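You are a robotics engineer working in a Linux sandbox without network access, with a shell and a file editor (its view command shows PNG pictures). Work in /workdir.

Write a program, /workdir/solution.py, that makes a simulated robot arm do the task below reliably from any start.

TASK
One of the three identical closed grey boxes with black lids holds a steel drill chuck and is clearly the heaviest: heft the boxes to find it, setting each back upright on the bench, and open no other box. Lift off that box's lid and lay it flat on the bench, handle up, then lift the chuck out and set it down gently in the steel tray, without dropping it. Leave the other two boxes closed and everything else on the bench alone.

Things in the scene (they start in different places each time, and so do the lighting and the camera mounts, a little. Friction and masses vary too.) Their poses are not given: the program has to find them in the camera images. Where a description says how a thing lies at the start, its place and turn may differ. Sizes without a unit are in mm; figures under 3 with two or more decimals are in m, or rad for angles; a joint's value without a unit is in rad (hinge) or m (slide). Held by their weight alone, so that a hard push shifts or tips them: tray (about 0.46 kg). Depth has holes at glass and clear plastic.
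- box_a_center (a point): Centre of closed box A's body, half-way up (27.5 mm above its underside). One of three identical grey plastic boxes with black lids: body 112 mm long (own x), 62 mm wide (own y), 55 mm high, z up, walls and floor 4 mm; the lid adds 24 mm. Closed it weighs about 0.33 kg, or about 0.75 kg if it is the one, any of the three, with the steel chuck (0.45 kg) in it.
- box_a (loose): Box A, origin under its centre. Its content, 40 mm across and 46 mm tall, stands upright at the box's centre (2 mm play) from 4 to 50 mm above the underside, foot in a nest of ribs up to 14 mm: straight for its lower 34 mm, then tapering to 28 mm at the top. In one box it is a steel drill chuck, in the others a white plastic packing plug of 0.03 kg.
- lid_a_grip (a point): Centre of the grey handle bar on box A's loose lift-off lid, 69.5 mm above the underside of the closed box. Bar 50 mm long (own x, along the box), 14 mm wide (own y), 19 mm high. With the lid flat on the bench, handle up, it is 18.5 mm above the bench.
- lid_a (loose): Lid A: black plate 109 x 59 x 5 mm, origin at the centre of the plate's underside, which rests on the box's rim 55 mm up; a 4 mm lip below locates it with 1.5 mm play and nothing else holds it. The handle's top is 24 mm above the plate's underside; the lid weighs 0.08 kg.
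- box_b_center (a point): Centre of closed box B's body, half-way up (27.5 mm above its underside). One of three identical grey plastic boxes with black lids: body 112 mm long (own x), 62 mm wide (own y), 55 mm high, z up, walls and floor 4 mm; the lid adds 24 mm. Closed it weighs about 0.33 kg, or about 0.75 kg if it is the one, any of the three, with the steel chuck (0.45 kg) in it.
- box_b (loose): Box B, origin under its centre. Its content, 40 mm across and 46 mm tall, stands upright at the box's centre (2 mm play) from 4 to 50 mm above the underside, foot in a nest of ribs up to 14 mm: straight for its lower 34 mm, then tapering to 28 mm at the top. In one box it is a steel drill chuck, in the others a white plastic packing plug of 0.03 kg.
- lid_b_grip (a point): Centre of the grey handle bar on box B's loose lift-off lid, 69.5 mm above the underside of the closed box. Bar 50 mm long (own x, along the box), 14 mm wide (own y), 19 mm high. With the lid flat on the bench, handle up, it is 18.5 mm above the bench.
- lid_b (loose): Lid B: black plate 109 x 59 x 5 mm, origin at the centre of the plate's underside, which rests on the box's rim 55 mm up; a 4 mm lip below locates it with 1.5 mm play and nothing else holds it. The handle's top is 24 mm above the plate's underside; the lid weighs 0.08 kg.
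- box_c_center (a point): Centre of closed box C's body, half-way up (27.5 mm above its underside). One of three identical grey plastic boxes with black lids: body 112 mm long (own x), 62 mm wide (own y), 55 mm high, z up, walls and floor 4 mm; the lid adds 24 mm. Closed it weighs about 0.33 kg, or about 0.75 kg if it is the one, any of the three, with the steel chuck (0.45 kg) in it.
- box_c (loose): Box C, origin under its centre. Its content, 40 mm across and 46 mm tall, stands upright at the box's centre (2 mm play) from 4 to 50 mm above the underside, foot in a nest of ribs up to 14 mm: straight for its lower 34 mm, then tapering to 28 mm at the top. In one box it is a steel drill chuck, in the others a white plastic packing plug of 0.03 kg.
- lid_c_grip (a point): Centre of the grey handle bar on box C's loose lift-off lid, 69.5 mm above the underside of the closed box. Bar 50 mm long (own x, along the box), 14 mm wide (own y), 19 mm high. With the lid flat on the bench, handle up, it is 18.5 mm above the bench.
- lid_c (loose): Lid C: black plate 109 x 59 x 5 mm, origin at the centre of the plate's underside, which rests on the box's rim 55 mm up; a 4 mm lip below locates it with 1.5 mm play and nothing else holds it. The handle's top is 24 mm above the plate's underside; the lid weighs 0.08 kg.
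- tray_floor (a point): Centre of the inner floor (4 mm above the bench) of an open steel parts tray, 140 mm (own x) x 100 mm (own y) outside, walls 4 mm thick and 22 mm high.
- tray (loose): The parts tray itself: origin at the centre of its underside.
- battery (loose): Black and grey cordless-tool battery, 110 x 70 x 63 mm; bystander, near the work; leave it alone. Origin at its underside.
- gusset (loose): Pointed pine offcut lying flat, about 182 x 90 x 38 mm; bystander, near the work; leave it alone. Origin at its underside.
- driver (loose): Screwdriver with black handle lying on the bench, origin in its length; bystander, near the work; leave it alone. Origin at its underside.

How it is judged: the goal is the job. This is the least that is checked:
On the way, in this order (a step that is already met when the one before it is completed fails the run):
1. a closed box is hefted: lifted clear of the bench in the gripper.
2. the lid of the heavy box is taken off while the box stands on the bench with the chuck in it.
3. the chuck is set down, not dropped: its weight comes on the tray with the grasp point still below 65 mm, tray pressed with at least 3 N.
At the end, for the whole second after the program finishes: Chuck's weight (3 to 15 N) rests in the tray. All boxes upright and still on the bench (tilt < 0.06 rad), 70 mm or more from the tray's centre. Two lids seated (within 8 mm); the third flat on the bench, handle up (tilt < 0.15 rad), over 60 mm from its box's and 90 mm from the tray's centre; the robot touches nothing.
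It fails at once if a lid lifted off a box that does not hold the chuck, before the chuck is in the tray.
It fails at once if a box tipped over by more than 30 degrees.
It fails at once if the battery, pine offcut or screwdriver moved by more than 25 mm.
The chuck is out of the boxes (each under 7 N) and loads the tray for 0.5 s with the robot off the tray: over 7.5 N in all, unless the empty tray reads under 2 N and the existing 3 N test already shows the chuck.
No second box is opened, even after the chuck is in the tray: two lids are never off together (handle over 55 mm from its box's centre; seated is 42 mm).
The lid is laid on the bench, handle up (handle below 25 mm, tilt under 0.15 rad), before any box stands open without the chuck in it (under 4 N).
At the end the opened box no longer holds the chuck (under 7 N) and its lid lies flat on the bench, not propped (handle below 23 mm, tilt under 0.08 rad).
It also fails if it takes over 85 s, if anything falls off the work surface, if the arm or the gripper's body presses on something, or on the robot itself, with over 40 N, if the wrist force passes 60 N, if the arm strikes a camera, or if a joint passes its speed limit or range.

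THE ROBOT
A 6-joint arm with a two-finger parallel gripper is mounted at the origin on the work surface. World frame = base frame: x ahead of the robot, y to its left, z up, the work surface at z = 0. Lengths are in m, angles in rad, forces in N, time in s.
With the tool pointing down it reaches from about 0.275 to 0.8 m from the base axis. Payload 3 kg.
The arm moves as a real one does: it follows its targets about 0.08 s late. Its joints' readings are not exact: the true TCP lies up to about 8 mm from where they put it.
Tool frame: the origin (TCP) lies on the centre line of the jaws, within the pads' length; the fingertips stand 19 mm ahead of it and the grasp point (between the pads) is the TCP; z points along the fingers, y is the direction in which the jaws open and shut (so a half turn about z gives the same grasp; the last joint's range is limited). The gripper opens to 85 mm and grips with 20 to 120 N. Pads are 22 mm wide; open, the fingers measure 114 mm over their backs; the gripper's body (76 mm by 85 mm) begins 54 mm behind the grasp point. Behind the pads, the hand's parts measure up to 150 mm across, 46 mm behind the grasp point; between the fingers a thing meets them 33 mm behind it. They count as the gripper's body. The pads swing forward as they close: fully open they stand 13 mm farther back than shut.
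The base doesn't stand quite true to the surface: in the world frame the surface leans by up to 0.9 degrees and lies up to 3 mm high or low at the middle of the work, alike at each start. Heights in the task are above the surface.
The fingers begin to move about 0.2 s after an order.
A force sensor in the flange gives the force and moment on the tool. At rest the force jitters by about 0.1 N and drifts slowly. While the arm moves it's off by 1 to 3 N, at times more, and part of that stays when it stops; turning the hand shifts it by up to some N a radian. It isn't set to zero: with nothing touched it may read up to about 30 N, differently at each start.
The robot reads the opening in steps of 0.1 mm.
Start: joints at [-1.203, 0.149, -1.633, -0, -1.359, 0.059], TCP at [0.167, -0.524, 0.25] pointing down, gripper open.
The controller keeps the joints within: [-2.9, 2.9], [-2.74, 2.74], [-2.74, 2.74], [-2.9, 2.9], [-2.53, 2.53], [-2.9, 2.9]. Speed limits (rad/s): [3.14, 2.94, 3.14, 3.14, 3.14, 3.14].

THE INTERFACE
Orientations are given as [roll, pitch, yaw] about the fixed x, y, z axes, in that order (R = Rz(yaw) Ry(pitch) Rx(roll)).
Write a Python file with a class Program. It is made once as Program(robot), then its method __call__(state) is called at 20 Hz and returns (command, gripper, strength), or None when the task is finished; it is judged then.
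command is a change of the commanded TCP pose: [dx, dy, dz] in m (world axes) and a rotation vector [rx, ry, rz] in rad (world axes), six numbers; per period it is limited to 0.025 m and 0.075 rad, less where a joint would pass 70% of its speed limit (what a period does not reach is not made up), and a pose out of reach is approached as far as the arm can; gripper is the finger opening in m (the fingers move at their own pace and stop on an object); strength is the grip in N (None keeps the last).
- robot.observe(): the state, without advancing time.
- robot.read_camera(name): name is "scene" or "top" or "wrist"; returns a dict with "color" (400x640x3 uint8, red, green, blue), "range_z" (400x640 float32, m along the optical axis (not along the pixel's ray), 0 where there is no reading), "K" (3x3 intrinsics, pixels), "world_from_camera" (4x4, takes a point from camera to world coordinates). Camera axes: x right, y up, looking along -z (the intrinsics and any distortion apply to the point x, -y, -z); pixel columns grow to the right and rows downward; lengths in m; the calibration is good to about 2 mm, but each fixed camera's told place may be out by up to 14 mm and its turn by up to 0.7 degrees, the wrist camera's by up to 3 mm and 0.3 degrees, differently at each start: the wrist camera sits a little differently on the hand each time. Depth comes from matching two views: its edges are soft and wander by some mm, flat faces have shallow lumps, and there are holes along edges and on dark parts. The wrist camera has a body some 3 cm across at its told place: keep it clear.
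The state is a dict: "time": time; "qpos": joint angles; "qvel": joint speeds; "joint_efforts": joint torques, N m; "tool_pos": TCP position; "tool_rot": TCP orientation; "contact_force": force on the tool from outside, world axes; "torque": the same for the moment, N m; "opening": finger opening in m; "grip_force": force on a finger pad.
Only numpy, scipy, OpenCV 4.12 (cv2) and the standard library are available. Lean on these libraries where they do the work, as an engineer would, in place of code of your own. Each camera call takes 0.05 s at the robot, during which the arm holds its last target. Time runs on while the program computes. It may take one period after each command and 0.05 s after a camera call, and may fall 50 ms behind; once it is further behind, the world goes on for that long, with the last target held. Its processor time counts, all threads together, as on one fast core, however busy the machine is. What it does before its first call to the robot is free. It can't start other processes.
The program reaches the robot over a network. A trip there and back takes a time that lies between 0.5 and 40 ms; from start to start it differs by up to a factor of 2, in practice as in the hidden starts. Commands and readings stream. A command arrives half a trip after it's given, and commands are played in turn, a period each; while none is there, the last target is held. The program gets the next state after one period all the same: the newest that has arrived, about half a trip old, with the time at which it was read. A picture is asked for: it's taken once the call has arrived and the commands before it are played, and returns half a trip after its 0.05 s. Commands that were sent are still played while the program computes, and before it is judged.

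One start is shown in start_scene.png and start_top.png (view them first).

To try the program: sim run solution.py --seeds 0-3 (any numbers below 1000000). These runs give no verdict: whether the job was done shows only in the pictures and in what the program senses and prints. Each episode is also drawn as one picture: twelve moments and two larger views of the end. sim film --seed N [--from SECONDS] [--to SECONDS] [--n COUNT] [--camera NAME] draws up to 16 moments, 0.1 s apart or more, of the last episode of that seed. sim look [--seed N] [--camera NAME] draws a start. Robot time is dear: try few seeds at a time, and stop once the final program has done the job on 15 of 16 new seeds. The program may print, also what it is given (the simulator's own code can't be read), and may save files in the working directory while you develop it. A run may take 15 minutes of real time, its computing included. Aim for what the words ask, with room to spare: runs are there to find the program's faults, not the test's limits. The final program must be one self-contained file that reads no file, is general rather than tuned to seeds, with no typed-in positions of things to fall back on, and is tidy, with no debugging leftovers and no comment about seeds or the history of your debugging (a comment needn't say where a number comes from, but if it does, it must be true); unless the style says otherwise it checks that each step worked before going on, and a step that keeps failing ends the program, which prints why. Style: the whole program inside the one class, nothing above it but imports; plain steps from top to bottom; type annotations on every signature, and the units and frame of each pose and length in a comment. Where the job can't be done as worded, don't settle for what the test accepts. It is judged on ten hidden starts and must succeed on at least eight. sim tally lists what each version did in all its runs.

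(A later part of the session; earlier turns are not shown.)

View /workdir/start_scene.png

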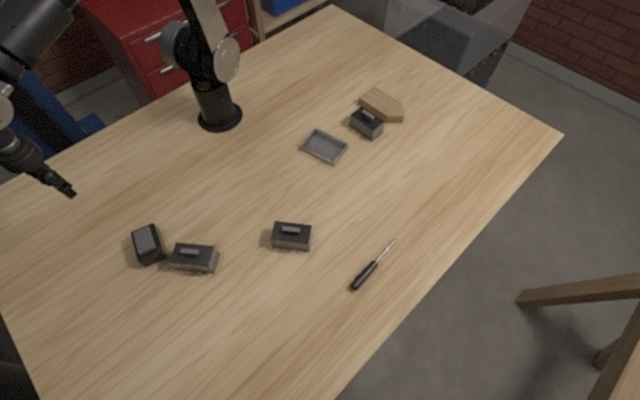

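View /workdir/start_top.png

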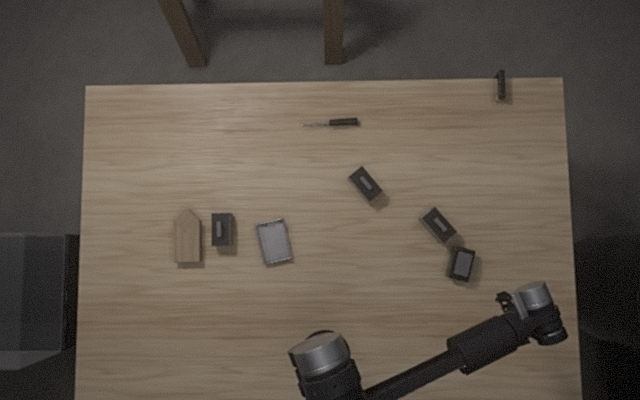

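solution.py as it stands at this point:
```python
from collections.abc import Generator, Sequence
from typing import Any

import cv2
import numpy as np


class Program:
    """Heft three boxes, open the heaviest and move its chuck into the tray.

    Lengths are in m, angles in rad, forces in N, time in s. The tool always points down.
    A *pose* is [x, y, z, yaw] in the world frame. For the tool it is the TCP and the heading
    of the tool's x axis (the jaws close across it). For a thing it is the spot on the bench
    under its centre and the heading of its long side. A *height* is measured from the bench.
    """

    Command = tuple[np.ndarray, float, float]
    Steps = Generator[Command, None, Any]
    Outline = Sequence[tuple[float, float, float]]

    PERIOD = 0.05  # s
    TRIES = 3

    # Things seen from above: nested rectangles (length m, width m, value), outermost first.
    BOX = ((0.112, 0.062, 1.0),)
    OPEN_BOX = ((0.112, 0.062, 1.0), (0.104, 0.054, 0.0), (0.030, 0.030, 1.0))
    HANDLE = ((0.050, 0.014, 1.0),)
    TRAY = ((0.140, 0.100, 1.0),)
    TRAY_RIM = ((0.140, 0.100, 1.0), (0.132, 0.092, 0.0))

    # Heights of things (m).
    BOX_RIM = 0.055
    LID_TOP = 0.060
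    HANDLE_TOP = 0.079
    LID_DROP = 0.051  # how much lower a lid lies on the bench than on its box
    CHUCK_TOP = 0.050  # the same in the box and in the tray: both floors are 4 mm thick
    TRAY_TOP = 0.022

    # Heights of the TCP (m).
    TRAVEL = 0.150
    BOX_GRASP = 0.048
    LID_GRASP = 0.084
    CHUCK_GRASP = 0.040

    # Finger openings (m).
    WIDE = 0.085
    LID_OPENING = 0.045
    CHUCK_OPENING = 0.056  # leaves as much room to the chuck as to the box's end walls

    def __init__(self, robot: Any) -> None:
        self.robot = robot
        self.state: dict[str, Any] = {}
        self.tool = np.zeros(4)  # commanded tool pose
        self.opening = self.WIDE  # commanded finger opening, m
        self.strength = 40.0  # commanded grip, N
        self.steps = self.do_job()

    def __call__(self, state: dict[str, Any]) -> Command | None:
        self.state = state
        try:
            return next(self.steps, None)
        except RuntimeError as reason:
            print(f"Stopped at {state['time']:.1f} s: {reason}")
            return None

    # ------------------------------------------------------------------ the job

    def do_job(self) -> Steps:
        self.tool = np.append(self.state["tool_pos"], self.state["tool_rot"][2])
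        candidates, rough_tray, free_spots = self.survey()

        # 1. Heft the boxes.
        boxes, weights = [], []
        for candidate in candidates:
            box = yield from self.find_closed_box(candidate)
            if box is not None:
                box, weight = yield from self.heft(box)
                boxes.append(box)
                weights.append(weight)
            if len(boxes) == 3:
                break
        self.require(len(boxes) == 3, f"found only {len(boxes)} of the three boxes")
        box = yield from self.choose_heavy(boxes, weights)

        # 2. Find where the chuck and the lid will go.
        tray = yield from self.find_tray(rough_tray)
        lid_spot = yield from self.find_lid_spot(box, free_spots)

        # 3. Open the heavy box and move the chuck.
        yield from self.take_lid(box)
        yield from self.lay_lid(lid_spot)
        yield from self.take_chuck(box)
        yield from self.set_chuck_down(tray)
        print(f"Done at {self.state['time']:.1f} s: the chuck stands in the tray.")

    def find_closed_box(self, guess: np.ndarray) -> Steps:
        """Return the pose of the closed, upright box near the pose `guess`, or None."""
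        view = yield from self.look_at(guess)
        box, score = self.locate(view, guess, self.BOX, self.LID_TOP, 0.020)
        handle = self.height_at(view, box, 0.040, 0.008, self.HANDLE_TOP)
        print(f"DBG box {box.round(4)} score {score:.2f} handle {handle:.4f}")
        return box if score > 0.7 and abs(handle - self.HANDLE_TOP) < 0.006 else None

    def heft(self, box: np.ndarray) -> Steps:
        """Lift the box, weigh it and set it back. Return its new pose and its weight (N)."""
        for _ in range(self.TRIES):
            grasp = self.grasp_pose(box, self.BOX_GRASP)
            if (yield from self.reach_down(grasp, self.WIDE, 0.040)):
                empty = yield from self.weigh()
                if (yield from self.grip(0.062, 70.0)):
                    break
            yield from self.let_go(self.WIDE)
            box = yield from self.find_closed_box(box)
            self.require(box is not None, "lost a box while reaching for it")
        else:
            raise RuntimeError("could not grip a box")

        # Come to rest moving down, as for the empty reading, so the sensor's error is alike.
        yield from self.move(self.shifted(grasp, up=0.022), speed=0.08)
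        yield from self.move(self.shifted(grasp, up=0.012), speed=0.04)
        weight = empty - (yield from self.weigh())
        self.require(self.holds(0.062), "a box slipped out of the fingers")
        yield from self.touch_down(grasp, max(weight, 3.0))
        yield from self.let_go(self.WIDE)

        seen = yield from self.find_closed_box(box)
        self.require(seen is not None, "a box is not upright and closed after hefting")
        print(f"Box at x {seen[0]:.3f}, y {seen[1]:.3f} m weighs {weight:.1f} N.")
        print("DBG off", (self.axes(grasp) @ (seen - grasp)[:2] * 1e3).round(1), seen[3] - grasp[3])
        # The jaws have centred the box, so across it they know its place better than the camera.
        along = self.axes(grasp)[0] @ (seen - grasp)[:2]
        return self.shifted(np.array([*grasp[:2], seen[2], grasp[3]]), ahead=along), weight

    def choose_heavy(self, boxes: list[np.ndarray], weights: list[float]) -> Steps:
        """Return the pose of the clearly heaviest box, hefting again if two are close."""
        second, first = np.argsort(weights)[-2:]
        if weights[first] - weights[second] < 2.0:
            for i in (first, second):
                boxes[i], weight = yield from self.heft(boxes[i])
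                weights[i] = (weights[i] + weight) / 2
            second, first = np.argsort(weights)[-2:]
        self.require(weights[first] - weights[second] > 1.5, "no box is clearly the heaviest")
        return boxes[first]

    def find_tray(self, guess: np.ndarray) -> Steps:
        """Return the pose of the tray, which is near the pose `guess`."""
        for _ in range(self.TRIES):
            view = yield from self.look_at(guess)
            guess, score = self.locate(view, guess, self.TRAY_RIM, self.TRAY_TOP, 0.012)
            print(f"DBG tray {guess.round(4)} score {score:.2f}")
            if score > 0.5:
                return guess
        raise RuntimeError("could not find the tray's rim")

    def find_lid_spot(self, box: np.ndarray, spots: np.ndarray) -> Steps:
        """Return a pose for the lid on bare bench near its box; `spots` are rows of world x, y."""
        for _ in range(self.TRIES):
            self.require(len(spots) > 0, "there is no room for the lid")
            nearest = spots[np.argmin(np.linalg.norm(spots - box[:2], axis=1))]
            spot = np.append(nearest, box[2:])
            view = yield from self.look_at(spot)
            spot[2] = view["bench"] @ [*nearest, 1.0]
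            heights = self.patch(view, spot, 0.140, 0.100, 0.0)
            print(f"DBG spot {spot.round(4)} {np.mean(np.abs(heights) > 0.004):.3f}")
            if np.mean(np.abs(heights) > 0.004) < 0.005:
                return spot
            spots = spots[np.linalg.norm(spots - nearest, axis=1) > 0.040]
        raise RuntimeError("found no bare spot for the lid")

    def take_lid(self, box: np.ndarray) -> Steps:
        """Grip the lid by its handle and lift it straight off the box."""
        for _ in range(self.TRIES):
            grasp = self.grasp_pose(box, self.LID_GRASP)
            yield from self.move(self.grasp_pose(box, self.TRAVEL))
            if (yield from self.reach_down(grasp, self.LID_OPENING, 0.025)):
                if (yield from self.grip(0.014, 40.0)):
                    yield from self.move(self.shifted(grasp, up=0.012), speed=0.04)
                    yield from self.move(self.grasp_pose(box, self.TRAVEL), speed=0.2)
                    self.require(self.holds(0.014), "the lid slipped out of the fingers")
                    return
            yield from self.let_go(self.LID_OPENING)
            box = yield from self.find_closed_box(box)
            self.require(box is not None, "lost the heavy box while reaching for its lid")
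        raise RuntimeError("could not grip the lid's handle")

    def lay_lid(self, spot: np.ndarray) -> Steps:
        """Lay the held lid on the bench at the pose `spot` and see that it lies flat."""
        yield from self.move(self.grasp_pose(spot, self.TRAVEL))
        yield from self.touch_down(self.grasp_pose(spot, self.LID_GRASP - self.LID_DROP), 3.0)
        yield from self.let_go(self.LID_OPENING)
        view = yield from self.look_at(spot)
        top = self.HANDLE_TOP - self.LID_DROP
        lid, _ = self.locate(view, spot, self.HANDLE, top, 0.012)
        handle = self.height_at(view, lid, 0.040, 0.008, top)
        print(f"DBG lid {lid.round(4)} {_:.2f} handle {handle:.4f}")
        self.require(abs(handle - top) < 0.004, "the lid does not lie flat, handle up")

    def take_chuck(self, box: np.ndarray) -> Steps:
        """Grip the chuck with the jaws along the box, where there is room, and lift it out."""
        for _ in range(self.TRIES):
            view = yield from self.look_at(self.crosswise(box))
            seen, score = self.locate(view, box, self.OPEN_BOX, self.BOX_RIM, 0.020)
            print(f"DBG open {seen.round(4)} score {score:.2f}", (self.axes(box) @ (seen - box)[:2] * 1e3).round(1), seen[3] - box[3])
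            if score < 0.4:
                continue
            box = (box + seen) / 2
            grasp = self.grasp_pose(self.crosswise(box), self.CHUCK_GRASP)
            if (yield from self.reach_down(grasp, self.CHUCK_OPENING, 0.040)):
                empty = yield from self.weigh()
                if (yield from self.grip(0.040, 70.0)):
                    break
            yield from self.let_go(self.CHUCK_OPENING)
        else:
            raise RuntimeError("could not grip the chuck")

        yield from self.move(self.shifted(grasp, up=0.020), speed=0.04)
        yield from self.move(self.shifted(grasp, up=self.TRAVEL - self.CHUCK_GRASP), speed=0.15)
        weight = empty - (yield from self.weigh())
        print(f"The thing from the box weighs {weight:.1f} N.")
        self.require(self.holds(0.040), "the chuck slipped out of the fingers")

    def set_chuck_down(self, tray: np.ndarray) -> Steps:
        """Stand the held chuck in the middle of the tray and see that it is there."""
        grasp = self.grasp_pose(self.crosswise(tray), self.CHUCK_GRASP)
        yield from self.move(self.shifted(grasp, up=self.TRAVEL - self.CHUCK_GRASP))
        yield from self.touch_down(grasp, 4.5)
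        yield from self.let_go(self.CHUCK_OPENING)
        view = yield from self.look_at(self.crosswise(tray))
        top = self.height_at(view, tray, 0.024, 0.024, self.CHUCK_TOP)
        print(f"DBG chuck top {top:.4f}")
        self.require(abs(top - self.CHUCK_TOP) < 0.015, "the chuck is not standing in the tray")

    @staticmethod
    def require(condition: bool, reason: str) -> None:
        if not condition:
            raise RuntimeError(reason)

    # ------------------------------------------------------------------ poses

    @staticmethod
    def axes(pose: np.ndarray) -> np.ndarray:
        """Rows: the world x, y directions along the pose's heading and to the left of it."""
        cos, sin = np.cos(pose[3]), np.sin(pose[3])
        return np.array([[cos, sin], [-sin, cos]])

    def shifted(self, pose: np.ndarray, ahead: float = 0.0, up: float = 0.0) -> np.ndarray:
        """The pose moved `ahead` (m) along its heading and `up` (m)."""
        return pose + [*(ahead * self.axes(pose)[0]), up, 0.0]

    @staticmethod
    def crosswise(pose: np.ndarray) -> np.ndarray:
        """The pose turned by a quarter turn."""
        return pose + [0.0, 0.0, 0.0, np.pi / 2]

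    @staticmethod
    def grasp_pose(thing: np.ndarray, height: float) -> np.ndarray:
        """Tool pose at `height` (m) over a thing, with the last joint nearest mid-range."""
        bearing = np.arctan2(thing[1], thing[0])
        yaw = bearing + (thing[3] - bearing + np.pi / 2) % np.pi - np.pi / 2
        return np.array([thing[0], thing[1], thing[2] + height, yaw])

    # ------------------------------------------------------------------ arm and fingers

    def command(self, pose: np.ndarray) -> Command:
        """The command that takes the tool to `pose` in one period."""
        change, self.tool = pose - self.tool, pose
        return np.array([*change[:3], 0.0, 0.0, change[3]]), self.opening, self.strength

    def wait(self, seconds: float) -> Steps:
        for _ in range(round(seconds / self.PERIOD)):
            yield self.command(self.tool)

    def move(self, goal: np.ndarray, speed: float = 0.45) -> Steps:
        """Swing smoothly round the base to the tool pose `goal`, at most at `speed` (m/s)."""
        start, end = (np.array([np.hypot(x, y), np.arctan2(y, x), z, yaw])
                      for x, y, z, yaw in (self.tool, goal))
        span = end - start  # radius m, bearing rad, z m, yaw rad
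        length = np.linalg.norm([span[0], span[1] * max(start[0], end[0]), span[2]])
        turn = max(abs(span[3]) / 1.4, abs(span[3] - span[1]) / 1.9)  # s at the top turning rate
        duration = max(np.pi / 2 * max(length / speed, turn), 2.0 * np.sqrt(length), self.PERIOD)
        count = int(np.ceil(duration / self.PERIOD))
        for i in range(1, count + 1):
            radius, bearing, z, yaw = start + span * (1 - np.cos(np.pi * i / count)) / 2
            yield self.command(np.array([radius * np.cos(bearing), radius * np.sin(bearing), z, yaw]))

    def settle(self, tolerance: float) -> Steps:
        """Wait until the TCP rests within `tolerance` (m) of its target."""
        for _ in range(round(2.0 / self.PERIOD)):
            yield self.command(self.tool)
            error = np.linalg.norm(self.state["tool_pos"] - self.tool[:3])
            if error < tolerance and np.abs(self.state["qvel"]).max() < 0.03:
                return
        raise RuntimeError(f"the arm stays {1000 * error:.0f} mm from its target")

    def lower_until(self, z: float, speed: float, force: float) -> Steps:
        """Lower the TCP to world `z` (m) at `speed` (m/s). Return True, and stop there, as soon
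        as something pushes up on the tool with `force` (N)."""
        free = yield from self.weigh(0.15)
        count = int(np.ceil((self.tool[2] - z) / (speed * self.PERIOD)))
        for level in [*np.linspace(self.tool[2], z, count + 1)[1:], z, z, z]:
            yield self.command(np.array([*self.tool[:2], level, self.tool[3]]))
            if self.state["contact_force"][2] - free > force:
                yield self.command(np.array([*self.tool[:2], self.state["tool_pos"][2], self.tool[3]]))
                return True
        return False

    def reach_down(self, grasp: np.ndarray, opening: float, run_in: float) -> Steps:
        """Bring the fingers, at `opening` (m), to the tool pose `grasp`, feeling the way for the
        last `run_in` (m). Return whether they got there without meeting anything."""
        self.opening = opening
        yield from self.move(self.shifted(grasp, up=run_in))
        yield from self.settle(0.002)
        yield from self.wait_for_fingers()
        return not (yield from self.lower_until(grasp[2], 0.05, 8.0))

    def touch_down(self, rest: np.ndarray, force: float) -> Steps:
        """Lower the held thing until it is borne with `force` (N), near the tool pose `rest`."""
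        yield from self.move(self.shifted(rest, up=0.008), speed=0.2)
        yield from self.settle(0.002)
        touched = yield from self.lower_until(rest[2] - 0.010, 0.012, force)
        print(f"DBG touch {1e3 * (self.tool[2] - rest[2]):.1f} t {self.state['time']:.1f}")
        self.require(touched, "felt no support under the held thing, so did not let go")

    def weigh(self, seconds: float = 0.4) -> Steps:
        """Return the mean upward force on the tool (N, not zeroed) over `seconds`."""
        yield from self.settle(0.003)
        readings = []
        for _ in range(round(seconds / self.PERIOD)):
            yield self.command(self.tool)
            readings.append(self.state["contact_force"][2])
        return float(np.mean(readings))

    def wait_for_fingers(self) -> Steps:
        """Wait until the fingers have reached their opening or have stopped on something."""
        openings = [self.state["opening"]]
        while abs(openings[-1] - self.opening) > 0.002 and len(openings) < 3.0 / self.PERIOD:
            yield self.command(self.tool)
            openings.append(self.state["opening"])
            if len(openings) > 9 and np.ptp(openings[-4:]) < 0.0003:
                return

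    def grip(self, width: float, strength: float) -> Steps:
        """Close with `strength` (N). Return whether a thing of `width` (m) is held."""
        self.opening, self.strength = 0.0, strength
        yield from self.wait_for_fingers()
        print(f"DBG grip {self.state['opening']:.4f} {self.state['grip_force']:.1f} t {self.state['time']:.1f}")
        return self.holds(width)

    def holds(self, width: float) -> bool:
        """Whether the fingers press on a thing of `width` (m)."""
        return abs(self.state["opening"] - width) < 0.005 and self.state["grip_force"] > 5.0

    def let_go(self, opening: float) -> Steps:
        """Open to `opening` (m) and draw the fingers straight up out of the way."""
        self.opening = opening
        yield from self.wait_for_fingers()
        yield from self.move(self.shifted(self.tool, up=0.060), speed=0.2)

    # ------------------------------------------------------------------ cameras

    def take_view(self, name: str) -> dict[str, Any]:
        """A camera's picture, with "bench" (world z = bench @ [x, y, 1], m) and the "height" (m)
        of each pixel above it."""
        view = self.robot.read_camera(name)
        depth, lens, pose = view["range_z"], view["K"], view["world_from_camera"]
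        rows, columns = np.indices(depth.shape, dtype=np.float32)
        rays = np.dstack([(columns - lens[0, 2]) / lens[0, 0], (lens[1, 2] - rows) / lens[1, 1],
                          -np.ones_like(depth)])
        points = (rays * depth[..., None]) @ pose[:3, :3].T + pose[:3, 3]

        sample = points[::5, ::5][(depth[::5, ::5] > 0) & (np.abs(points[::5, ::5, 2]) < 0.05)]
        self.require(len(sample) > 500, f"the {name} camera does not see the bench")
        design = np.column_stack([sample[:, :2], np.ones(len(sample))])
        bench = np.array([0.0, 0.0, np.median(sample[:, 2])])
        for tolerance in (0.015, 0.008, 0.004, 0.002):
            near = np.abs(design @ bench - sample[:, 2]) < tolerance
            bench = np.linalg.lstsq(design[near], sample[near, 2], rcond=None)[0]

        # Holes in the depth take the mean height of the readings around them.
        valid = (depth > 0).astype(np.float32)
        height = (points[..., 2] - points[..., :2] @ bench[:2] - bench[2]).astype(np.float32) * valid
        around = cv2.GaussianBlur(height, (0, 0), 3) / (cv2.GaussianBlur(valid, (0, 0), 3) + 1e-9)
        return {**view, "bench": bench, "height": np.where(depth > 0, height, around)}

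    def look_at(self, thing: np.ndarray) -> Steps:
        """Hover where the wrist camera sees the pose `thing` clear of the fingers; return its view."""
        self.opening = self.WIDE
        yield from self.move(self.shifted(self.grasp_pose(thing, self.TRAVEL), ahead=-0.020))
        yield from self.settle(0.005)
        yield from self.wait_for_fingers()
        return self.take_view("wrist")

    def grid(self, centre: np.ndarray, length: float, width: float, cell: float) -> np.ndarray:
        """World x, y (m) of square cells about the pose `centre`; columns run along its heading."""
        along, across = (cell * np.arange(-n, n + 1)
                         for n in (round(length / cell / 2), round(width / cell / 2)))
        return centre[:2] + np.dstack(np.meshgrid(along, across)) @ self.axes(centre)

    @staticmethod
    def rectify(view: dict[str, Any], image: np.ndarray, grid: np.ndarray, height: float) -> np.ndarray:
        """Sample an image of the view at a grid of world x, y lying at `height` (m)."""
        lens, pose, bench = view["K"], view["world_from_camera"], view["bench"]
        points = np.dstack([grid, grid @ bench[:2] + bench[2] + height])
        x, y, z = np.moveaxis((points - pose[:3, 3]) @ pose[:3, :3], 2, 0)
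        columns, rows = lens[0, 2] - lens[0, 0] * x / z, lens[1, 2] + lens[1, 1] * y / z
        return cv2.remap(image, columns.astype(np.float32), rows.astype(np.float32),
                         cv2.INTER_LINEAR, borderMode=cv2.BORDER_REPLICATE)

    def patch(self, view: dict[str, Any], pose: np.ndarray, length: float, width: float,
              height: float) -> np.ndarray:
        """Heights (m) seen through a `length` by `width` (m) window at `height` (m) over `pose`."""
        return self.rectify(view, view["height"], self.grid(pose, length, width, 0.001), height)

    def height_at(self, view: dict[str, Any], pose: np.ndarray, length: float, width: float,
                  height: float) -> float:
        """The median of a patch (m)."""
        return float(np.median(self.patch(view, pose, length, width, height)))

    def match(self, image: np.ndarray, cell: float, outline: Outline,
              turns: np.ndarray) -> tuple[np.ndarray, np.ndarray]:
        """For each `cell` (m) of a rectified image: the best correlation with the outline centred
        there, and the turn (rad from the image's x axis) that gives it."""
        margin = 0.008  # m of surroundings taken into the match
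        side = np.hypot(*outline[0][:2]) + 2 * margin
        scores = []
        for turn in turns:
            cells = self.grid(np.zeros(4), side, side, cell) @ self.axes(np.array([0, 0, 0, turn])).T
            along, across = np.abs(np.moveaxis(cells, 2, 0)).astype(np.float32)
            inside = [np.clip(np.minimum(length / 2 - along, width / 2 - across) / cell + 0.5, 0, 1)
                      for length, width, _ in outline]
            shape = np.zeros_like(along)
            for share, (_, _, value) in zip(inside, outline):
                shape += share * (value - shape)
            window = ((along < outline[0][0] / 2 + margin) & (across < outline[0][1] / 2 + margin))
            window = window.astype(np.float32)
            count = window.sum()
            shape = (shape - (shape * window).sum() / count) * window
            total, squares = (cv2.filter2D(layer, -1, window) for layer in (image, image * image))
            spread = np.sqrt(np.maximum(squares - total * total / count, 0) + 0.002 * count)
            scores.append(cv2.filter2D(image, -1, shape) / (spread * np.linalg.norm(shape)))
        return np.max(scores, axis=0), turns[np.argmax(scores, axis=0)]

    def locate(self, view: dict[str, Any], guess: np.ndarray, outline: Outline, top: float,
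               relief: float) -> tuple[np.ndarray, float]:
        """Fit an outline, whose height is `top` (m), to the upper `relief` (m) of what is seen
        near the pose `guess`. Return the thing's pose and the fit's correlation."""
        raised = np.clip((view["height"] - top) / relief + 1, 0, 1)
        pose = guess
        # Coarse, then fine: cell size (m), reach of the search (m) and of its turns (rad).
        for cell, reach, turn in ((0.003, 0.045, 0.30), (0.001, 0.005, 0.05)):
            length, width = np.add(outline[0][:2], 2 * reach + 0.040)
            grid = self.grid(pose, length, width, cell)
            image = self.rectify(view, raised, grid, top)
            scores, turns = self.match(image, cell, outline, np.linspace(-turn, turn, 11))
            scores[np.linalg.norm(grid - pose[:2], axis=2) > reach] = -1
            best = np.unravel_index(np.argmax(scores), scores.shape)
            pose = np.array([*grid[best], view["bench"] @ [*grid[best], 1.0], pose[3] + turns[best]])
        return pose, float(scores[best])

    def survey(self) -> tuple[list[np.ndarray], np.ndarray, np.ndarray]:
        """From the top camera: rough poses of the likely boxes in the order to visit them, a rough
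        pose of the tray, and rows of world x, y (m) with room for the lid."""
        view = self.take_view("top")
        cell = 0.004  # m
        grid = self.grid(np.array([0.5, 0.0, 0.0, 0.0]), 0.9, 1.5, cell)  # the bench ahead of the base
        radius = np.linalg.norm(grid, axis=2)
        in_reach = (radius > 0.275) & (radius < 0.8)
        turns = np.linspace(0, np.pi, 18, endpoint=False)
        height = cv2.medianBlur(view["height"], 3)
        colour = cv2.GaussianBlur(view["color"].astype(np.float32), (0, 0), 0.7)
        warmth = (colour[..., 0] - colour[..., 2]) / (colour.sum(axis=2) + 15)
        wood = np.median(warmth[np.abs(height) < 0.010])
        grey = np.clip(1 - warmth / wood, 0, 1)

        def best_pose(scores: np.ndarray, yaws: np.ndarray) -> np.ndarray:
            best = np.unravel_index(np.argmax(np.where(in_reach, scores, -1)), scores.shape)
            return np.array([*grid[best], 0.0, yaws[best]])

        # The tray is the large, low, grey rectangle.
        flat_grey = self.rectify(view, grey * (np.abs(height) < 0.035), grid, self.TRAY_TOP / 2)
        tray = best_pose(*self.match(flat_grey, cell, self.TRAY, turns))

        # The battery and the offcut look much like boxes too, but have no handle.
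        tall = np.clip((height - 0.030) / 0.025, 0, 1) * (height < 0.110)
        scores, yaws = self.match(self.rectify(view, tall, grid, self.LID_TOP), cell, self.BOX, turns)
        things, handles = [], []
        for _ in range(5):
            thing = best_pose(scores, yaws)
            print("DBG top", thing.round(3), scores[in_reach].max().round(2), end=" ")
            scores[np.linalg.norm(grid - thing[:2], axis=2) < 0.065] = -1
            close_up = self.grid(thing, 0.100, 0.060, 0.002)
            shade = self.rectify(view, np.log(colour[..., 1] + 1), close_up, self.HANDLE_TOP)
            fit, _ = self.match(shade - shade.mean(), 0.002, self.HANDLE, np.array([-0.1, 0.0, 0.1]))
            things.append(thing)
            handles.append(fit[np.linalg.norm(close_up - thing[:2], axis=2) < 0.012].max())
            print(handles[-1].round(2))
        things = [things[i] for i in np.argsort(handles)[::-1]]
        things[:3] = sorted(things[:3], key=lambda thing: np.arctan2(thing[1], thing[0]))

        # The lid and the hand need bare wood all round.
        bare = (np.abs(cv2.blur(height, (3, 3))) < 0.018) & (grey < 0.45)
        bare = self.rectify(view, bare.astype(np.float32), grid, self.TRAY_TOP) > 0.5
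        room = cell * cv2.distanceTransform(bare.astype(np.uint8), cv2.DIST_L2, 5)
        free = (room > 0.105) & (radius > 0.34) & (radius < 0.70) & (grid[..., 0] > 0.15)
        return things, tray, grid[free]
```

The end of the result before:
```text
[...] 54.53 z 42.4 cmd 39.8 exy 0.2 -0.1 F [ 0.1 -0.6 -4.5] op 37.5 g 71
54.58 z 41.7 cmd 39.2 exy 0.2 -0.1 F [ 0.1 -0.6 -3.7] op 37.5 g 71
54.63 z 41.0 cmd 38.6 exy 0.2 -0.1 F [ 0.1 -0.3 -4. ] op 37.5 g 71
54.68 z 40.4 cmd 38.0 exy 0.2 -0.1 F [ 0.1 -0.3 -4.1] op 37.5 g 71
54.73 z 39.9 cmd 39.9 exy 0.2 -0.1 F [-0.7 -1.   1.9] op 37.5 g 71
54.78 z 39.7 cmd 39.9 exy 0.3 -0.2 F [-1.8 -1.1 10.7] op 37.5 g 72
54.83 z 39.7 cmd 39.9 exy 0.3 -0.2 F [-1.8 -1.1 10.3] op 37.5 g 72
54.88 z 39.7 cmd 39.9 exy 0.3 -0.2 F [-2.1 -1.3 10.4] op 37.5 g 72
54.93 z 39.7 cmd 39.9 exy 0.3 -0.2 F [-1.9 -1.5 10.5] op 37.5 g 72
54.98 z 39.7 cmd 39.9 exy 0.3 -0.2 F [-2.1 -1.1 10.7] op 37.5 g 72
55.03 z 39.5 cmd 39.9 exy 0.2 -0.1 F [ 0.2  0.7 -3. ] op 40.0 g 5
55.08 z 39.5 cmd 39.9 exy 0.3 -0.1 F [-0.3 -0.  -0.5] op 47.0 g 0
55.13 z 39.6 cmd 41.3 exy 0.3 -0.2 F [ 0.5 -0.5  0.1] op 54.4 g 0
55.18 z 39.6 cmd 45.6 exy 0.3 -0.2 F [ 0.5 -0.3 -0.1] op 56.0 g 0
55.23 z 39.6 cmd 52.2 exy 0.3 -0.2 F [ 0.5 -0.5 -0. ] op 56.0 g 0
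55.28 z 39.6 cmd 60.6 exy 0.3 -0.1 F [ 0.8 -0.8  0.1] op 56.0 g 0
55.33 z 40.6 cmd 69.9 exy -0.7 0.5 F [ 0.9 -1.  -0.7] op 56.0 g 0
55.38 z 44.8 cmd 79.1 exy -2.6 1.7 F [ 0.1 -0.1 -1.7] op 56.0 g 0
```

```bash
cd /workdir; python3 - <<'E'
s=open('solution.py').read()
def rep(a,b):
    global s
    assert s.count(a)==1,a
    s=s.replace(a,b)
rep("self.grip(0.062, 70.0)","self.grip(0.062, 45.0)")
rep("self.grip(0.014, 40.0)","self.grip(0.014, 25.0)")
rep("self.grip(0.040, 70.0)","self.grip(0.040, 40.0)")
rep("up=0.022), speed=0.08","up=0.040), speed=0.10")
rep("self.shifted(grasp, up=0.012), speed=0.04)\n        weight","self.shifted(grasp, up=0.030), speed=0.04)\n        weight")
rep("self.shifted(grasp, up=0.012), speed=0.04)\n                    yield","self.shifted(grasp, up=0.010), speed=0.015)\n                    yield")
rep("up=0.020), speed=0.04","up=0.016), speed=0.025")
rep("self.CHUCK_OPENING, 0.040)","self.CHUCK_OPENING, 0.052)")
rep("grasp[2], 0.05, 8.0","grasp[2], 0.035, 8.0")
rep("up=0.008), speed=0.2","up=0.005), speed=0.2")
rep("rest[2] - 0.010, 0.012, force","rest[2] - 0.010, 0.008, force")
rep("up=0.060), speed=0.2","up=0.050), speed=0.12")
rep("""4.5)
        yield from self.let_go(self.CHUCK_OPENING)""","""4.5)
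        yield from self.let_go(self.TRAY_OPENING)""")
rep("end walls\n","end walls\n    TRAY_OPENING = 0.070\n")
rep("""                boxes[i], weight = yield""","""                yield from self.move(self.grasp_pose(boxes[i], self.TRAVEL))
                boxes[i], weight = yield""")
open('solution.py','w').write(s)
E
cat solution.py tail.txt > dev.py; for s in 15 20 29; do sim run dev.py --seeds $s; done
```

```text
seed 15: ran (63.13 s, 1.33 s of it while the program computed)
  peaks (forces smoothed over 0.04 s; joint_speed as a share of its limit): {'wrist_N': 37.27, 'joint_speed': 0.48}
  printed:
    DBG top [ 0.648 -0.008  0.     2.967] 0.88 0.84
    DBG top [ 0.432 -0.152  0.     1.92 ] 0.86 0.87
    DBG top [ 0.532 -0.352  0.     2.618] 0.84 0.81
    DBG top [ 0.356 -0.448  0.     2.967] 0.76 0.47
    DBG top [0.336 0.496 0.    0.873] 0.52 0.29
    DBG box [ 5.357e-01 -3.634e-01  2.100e-03  2.638e+00] score 0.89 handle 0.0790
    DBG grip 0.0611 52.1 t 6.0
    DBG touch 0.4 t 10.3
    DBG box [ 5.371e-01 -3.630e-01  2.200e-03  2.638e+00] score 0.91 handle 0.0791
    Box at x 0.537, y -0.363 m weighs 3.8 N.
    DBG off [1. 1.] 3.141592653589793
    DBG box [ 0.4386 -0.1645  0.003   1.9399] score 0.89 handle 0.0790
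    DBG grip 0.0613 47.4 t 17.0
    DBG touch 0.4 t 20.7
    DBG box [ 0.4412 -0.1658  0.0031  1.9599] score 0.91 handle 0.0790
    Box at x 0.441, y -0.166 m weighs 8.1 N.
    DBG off [2.1 1.9] 3.1615926535897936
    DBG box [ 0.6558 -0.0155  0.0059  2.9471] score 0.89 handle 0.0790
    DBG grip 0.0610 53.1 t 27.7
    DBG touch 0.4 t 32.0
    DBG box [ 0.658  -0.0149  0.006   2.9471] score 0.90 handle 0.0790
    Box at x 0.658, y -0.015 m weighs 3.4 N.
    DBG off [2. 1.] 3.141592653589793
    DBG tray [ 0.406   0.337   0.0098 -0.08  ] score 0.78
    DBG spot [ 0.58   -0.156   0.004  -1.2017] 0.000
    DBG grip 0.0132 27.4 t 41.4
    DBG touch 0.1 t 45.8
    DBG lid [ 0.5815 -0.1543  0.0041 -1.2117] 0.97 handle 0.0280
    DBG open [ 0.4398 -0.162   0.0032 -1.2017] score 0.78 [-4.  2.] 0.0
    DBG grip 0.0384 38.3 t 53.4
    The thing from the box weighs 5.8 N.
    DBG touch 0.4 t 59.9
    DBG chuck top 0.0499
    Done at 61.7 s: the chuck stands in the tray.
    /workdir/data/run_14529.pkl
seed 15 drawn, picture: /workdir/pics/film_10_15.png
1 run
seed 20: ran (62.08 s, 1.14 s of it while the program computed)
  peaks (forces smoothed over 0.04 s; joint_speed as a share of its limit): {'wrist_N': 24.21, 'joint_speed': 0.5}
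  printed:
    DBG top [0.624 0.044 0.    0.   ] 0.9 0.86
    DBG top [0.576 0.204 0.    0.175] 0.84 0.88
    DBG top [ 0.632 -0.148  0.     0.349] 0.82 0.89
    DBG top [ 0.324 -0.464  0.     0.175] 0.69 0.36
    DBG top [0.34  0.456 0.    0.175] 0.53 0.13
    DBG box [ 0.6407 -0.1396  0.0024  0.4091] score 0.91 handle 0.0794
    DBG grip 0.0611 52.9 t 6.5
    DBG touch 0.3 t 10.8
    DBG box [ 0.6433 -0.1406  0.0024  0.4091] score 0.92 handle 0.0794
    Box at x 0.643, y -0.141 m weighs 7.3 N.
    DBG off [ 2. -2.] 1.1102230246251565e-16
    DBG box [ 0.6361  0.057   0.0047 -0.02  ] score 0.91 handle 0.0794
    DBG grip 0.0611 52.1 t 17.2
    DBG touch 0.3 t 21.5
    DBG box [ 0.637   0.056   0.0046 -0.02  ] score 0.92 handle 0.0794
    Box at x 0.637, y 0.056 m weighs 3.0 N.
    DBG off [ 1. -1.] 1.3877787807814457e-17
    DBG box [0.5858 0.2169 0.0066 0.1145] score 0.91 handle 0.0794
    DBG grip 0.0611 52.8 t 27.9
    DBG touch 0.3 t 32.2
    DBG box [0.587  0.216  0.0065 0.1145] score 0.92 handle 0.0794
    Box at x 0.587, y 0.216 m weighs 3.5 N.
    DBG off [ 1. -1.] -1.942890293094024e-16
    DBG tray [ 0.4618 -0.2077  0.0008  0.0645] score 0.85
    DBG spot [ 0.632  -0.3     0.001   0.4091] 0.000
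    DBG grip 0.0133 27.9 t 40.7
    DBG touch 0.0 t 45.2
    DBG lid [ 0.6315 -0.3014  0.001   0.3991] 0.97 handle 0.0282
    DBG open [ 0.6402 -0.1409  0.0025  0.4091] score 0.81 [-3. -1.] 0.0
    DBG grip 0.0384 40.8 t 53.4
    The thing from the box weighs 5.1 N.
    DBG touch 0.2 t 58.9
    DBG chuck top 0.0501
    Done at 60.7 s: the chuck stands in the tray.
    /workdir/data/run_79876.pkl
seed 20 drawn, picture: /workdir/pics/film_11_20.png
1 run
seed 29: ran (61.76 s, 1.22 s of it while the program computed)
  peaks (forces smoothed over 0.04 s; joint_speed as a share of its limit): {'wrist_N': 35.32, 'joint_speed': 0.44}
  printed:
    DBG top [ 0.424 -0.34   0.     2.618] 0.89 0.86
    DBG top [ 0.524 -0.012  0.     2.793] 0.82 0.85
    DBG top [ 0.472 -0.16   0.     2.967] 0.75 0.87
    DBG top [0.3   0.452 0.    0.349] 0.74 0.43
    DBG top [ 0.412 -0.48   0.     0.175] 0.55 0.11
    DBG box [ 4.245e-01 -3.471e-01  2.100e-03  2.678e+00] score 0.89 handle 0.0788
    DBG grip 0.0611 51.2 t 5.8
    DBG touch 0.3 t 9.2
    DBG box [ 4.245e-01 -3.494e-01  2.100e-03  2.678e+00] score 0.90 handle 0.0788
    Box at x 0.424, y -0.349 m weighs 3.7 N.
    DBG off [ 1. -2.] 3.1415926535897927
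    DBG box [ 0.4761 -0.1657  0.0037  2.9071] score 0.89 handle 0.0789
    DBG grip 0.0611 48.6 t 15.5
    DBG touch 0.4 t 19.5
    DBG box [ 0.4766 -0.1679  0.0036  2.9071] score 0.90 handle 0.0789
    Box at x 0.477, y -0.168 m weighs 7.2 N.
    DBG off [ 1. -2.] 3.141592653589793
    DBG box [ 0.5306 -0.0144  0.0055  2.7325] score 0.89 handle 0.0789
    DBG grip 0.0611 51.4 t 25.9
    DBG touch 0.3 t 29.7
    DBG box [ 0.532  -0.0162  0.0055  2.7325] score 0.89 handle 0.0789
    Box at x 0.532, y -0.016 m weighs 3.7 N.
    DBG off [ 2. -1.] 3.1415926535897936
    DBG tray [0.4374 0.232  0.0085 0.1145] score 0.78
    DBG spot [ 0.624  -0.22    0.0041 -0.2345] 0.000
    DBG grip 0.0132 27.6 t 38.1
    DBG touch 0.1 t 42.5
    DBG lid [ 0.6227 -0.2208  0.0041 -0.2245] 0.96 handle 0.0279
    DBG open [ 0.4749 -0.1665  0.0036 -0.2345] score 0.76 [-2. -1.] 0.0
    DBG grip 0.0383 40.7 t 50.1
    The thing from the box weighs 5.3 N.
    DBG touch 0.4 t 58.5
    DBG chuck top 0.0498
    Done at 60.4 s: the chuck stands in the tray.
    /workdir/data/run_7542.pkl
seed 29 drawn, picture: /workdir/pics/film_12_29.png
1 run
```

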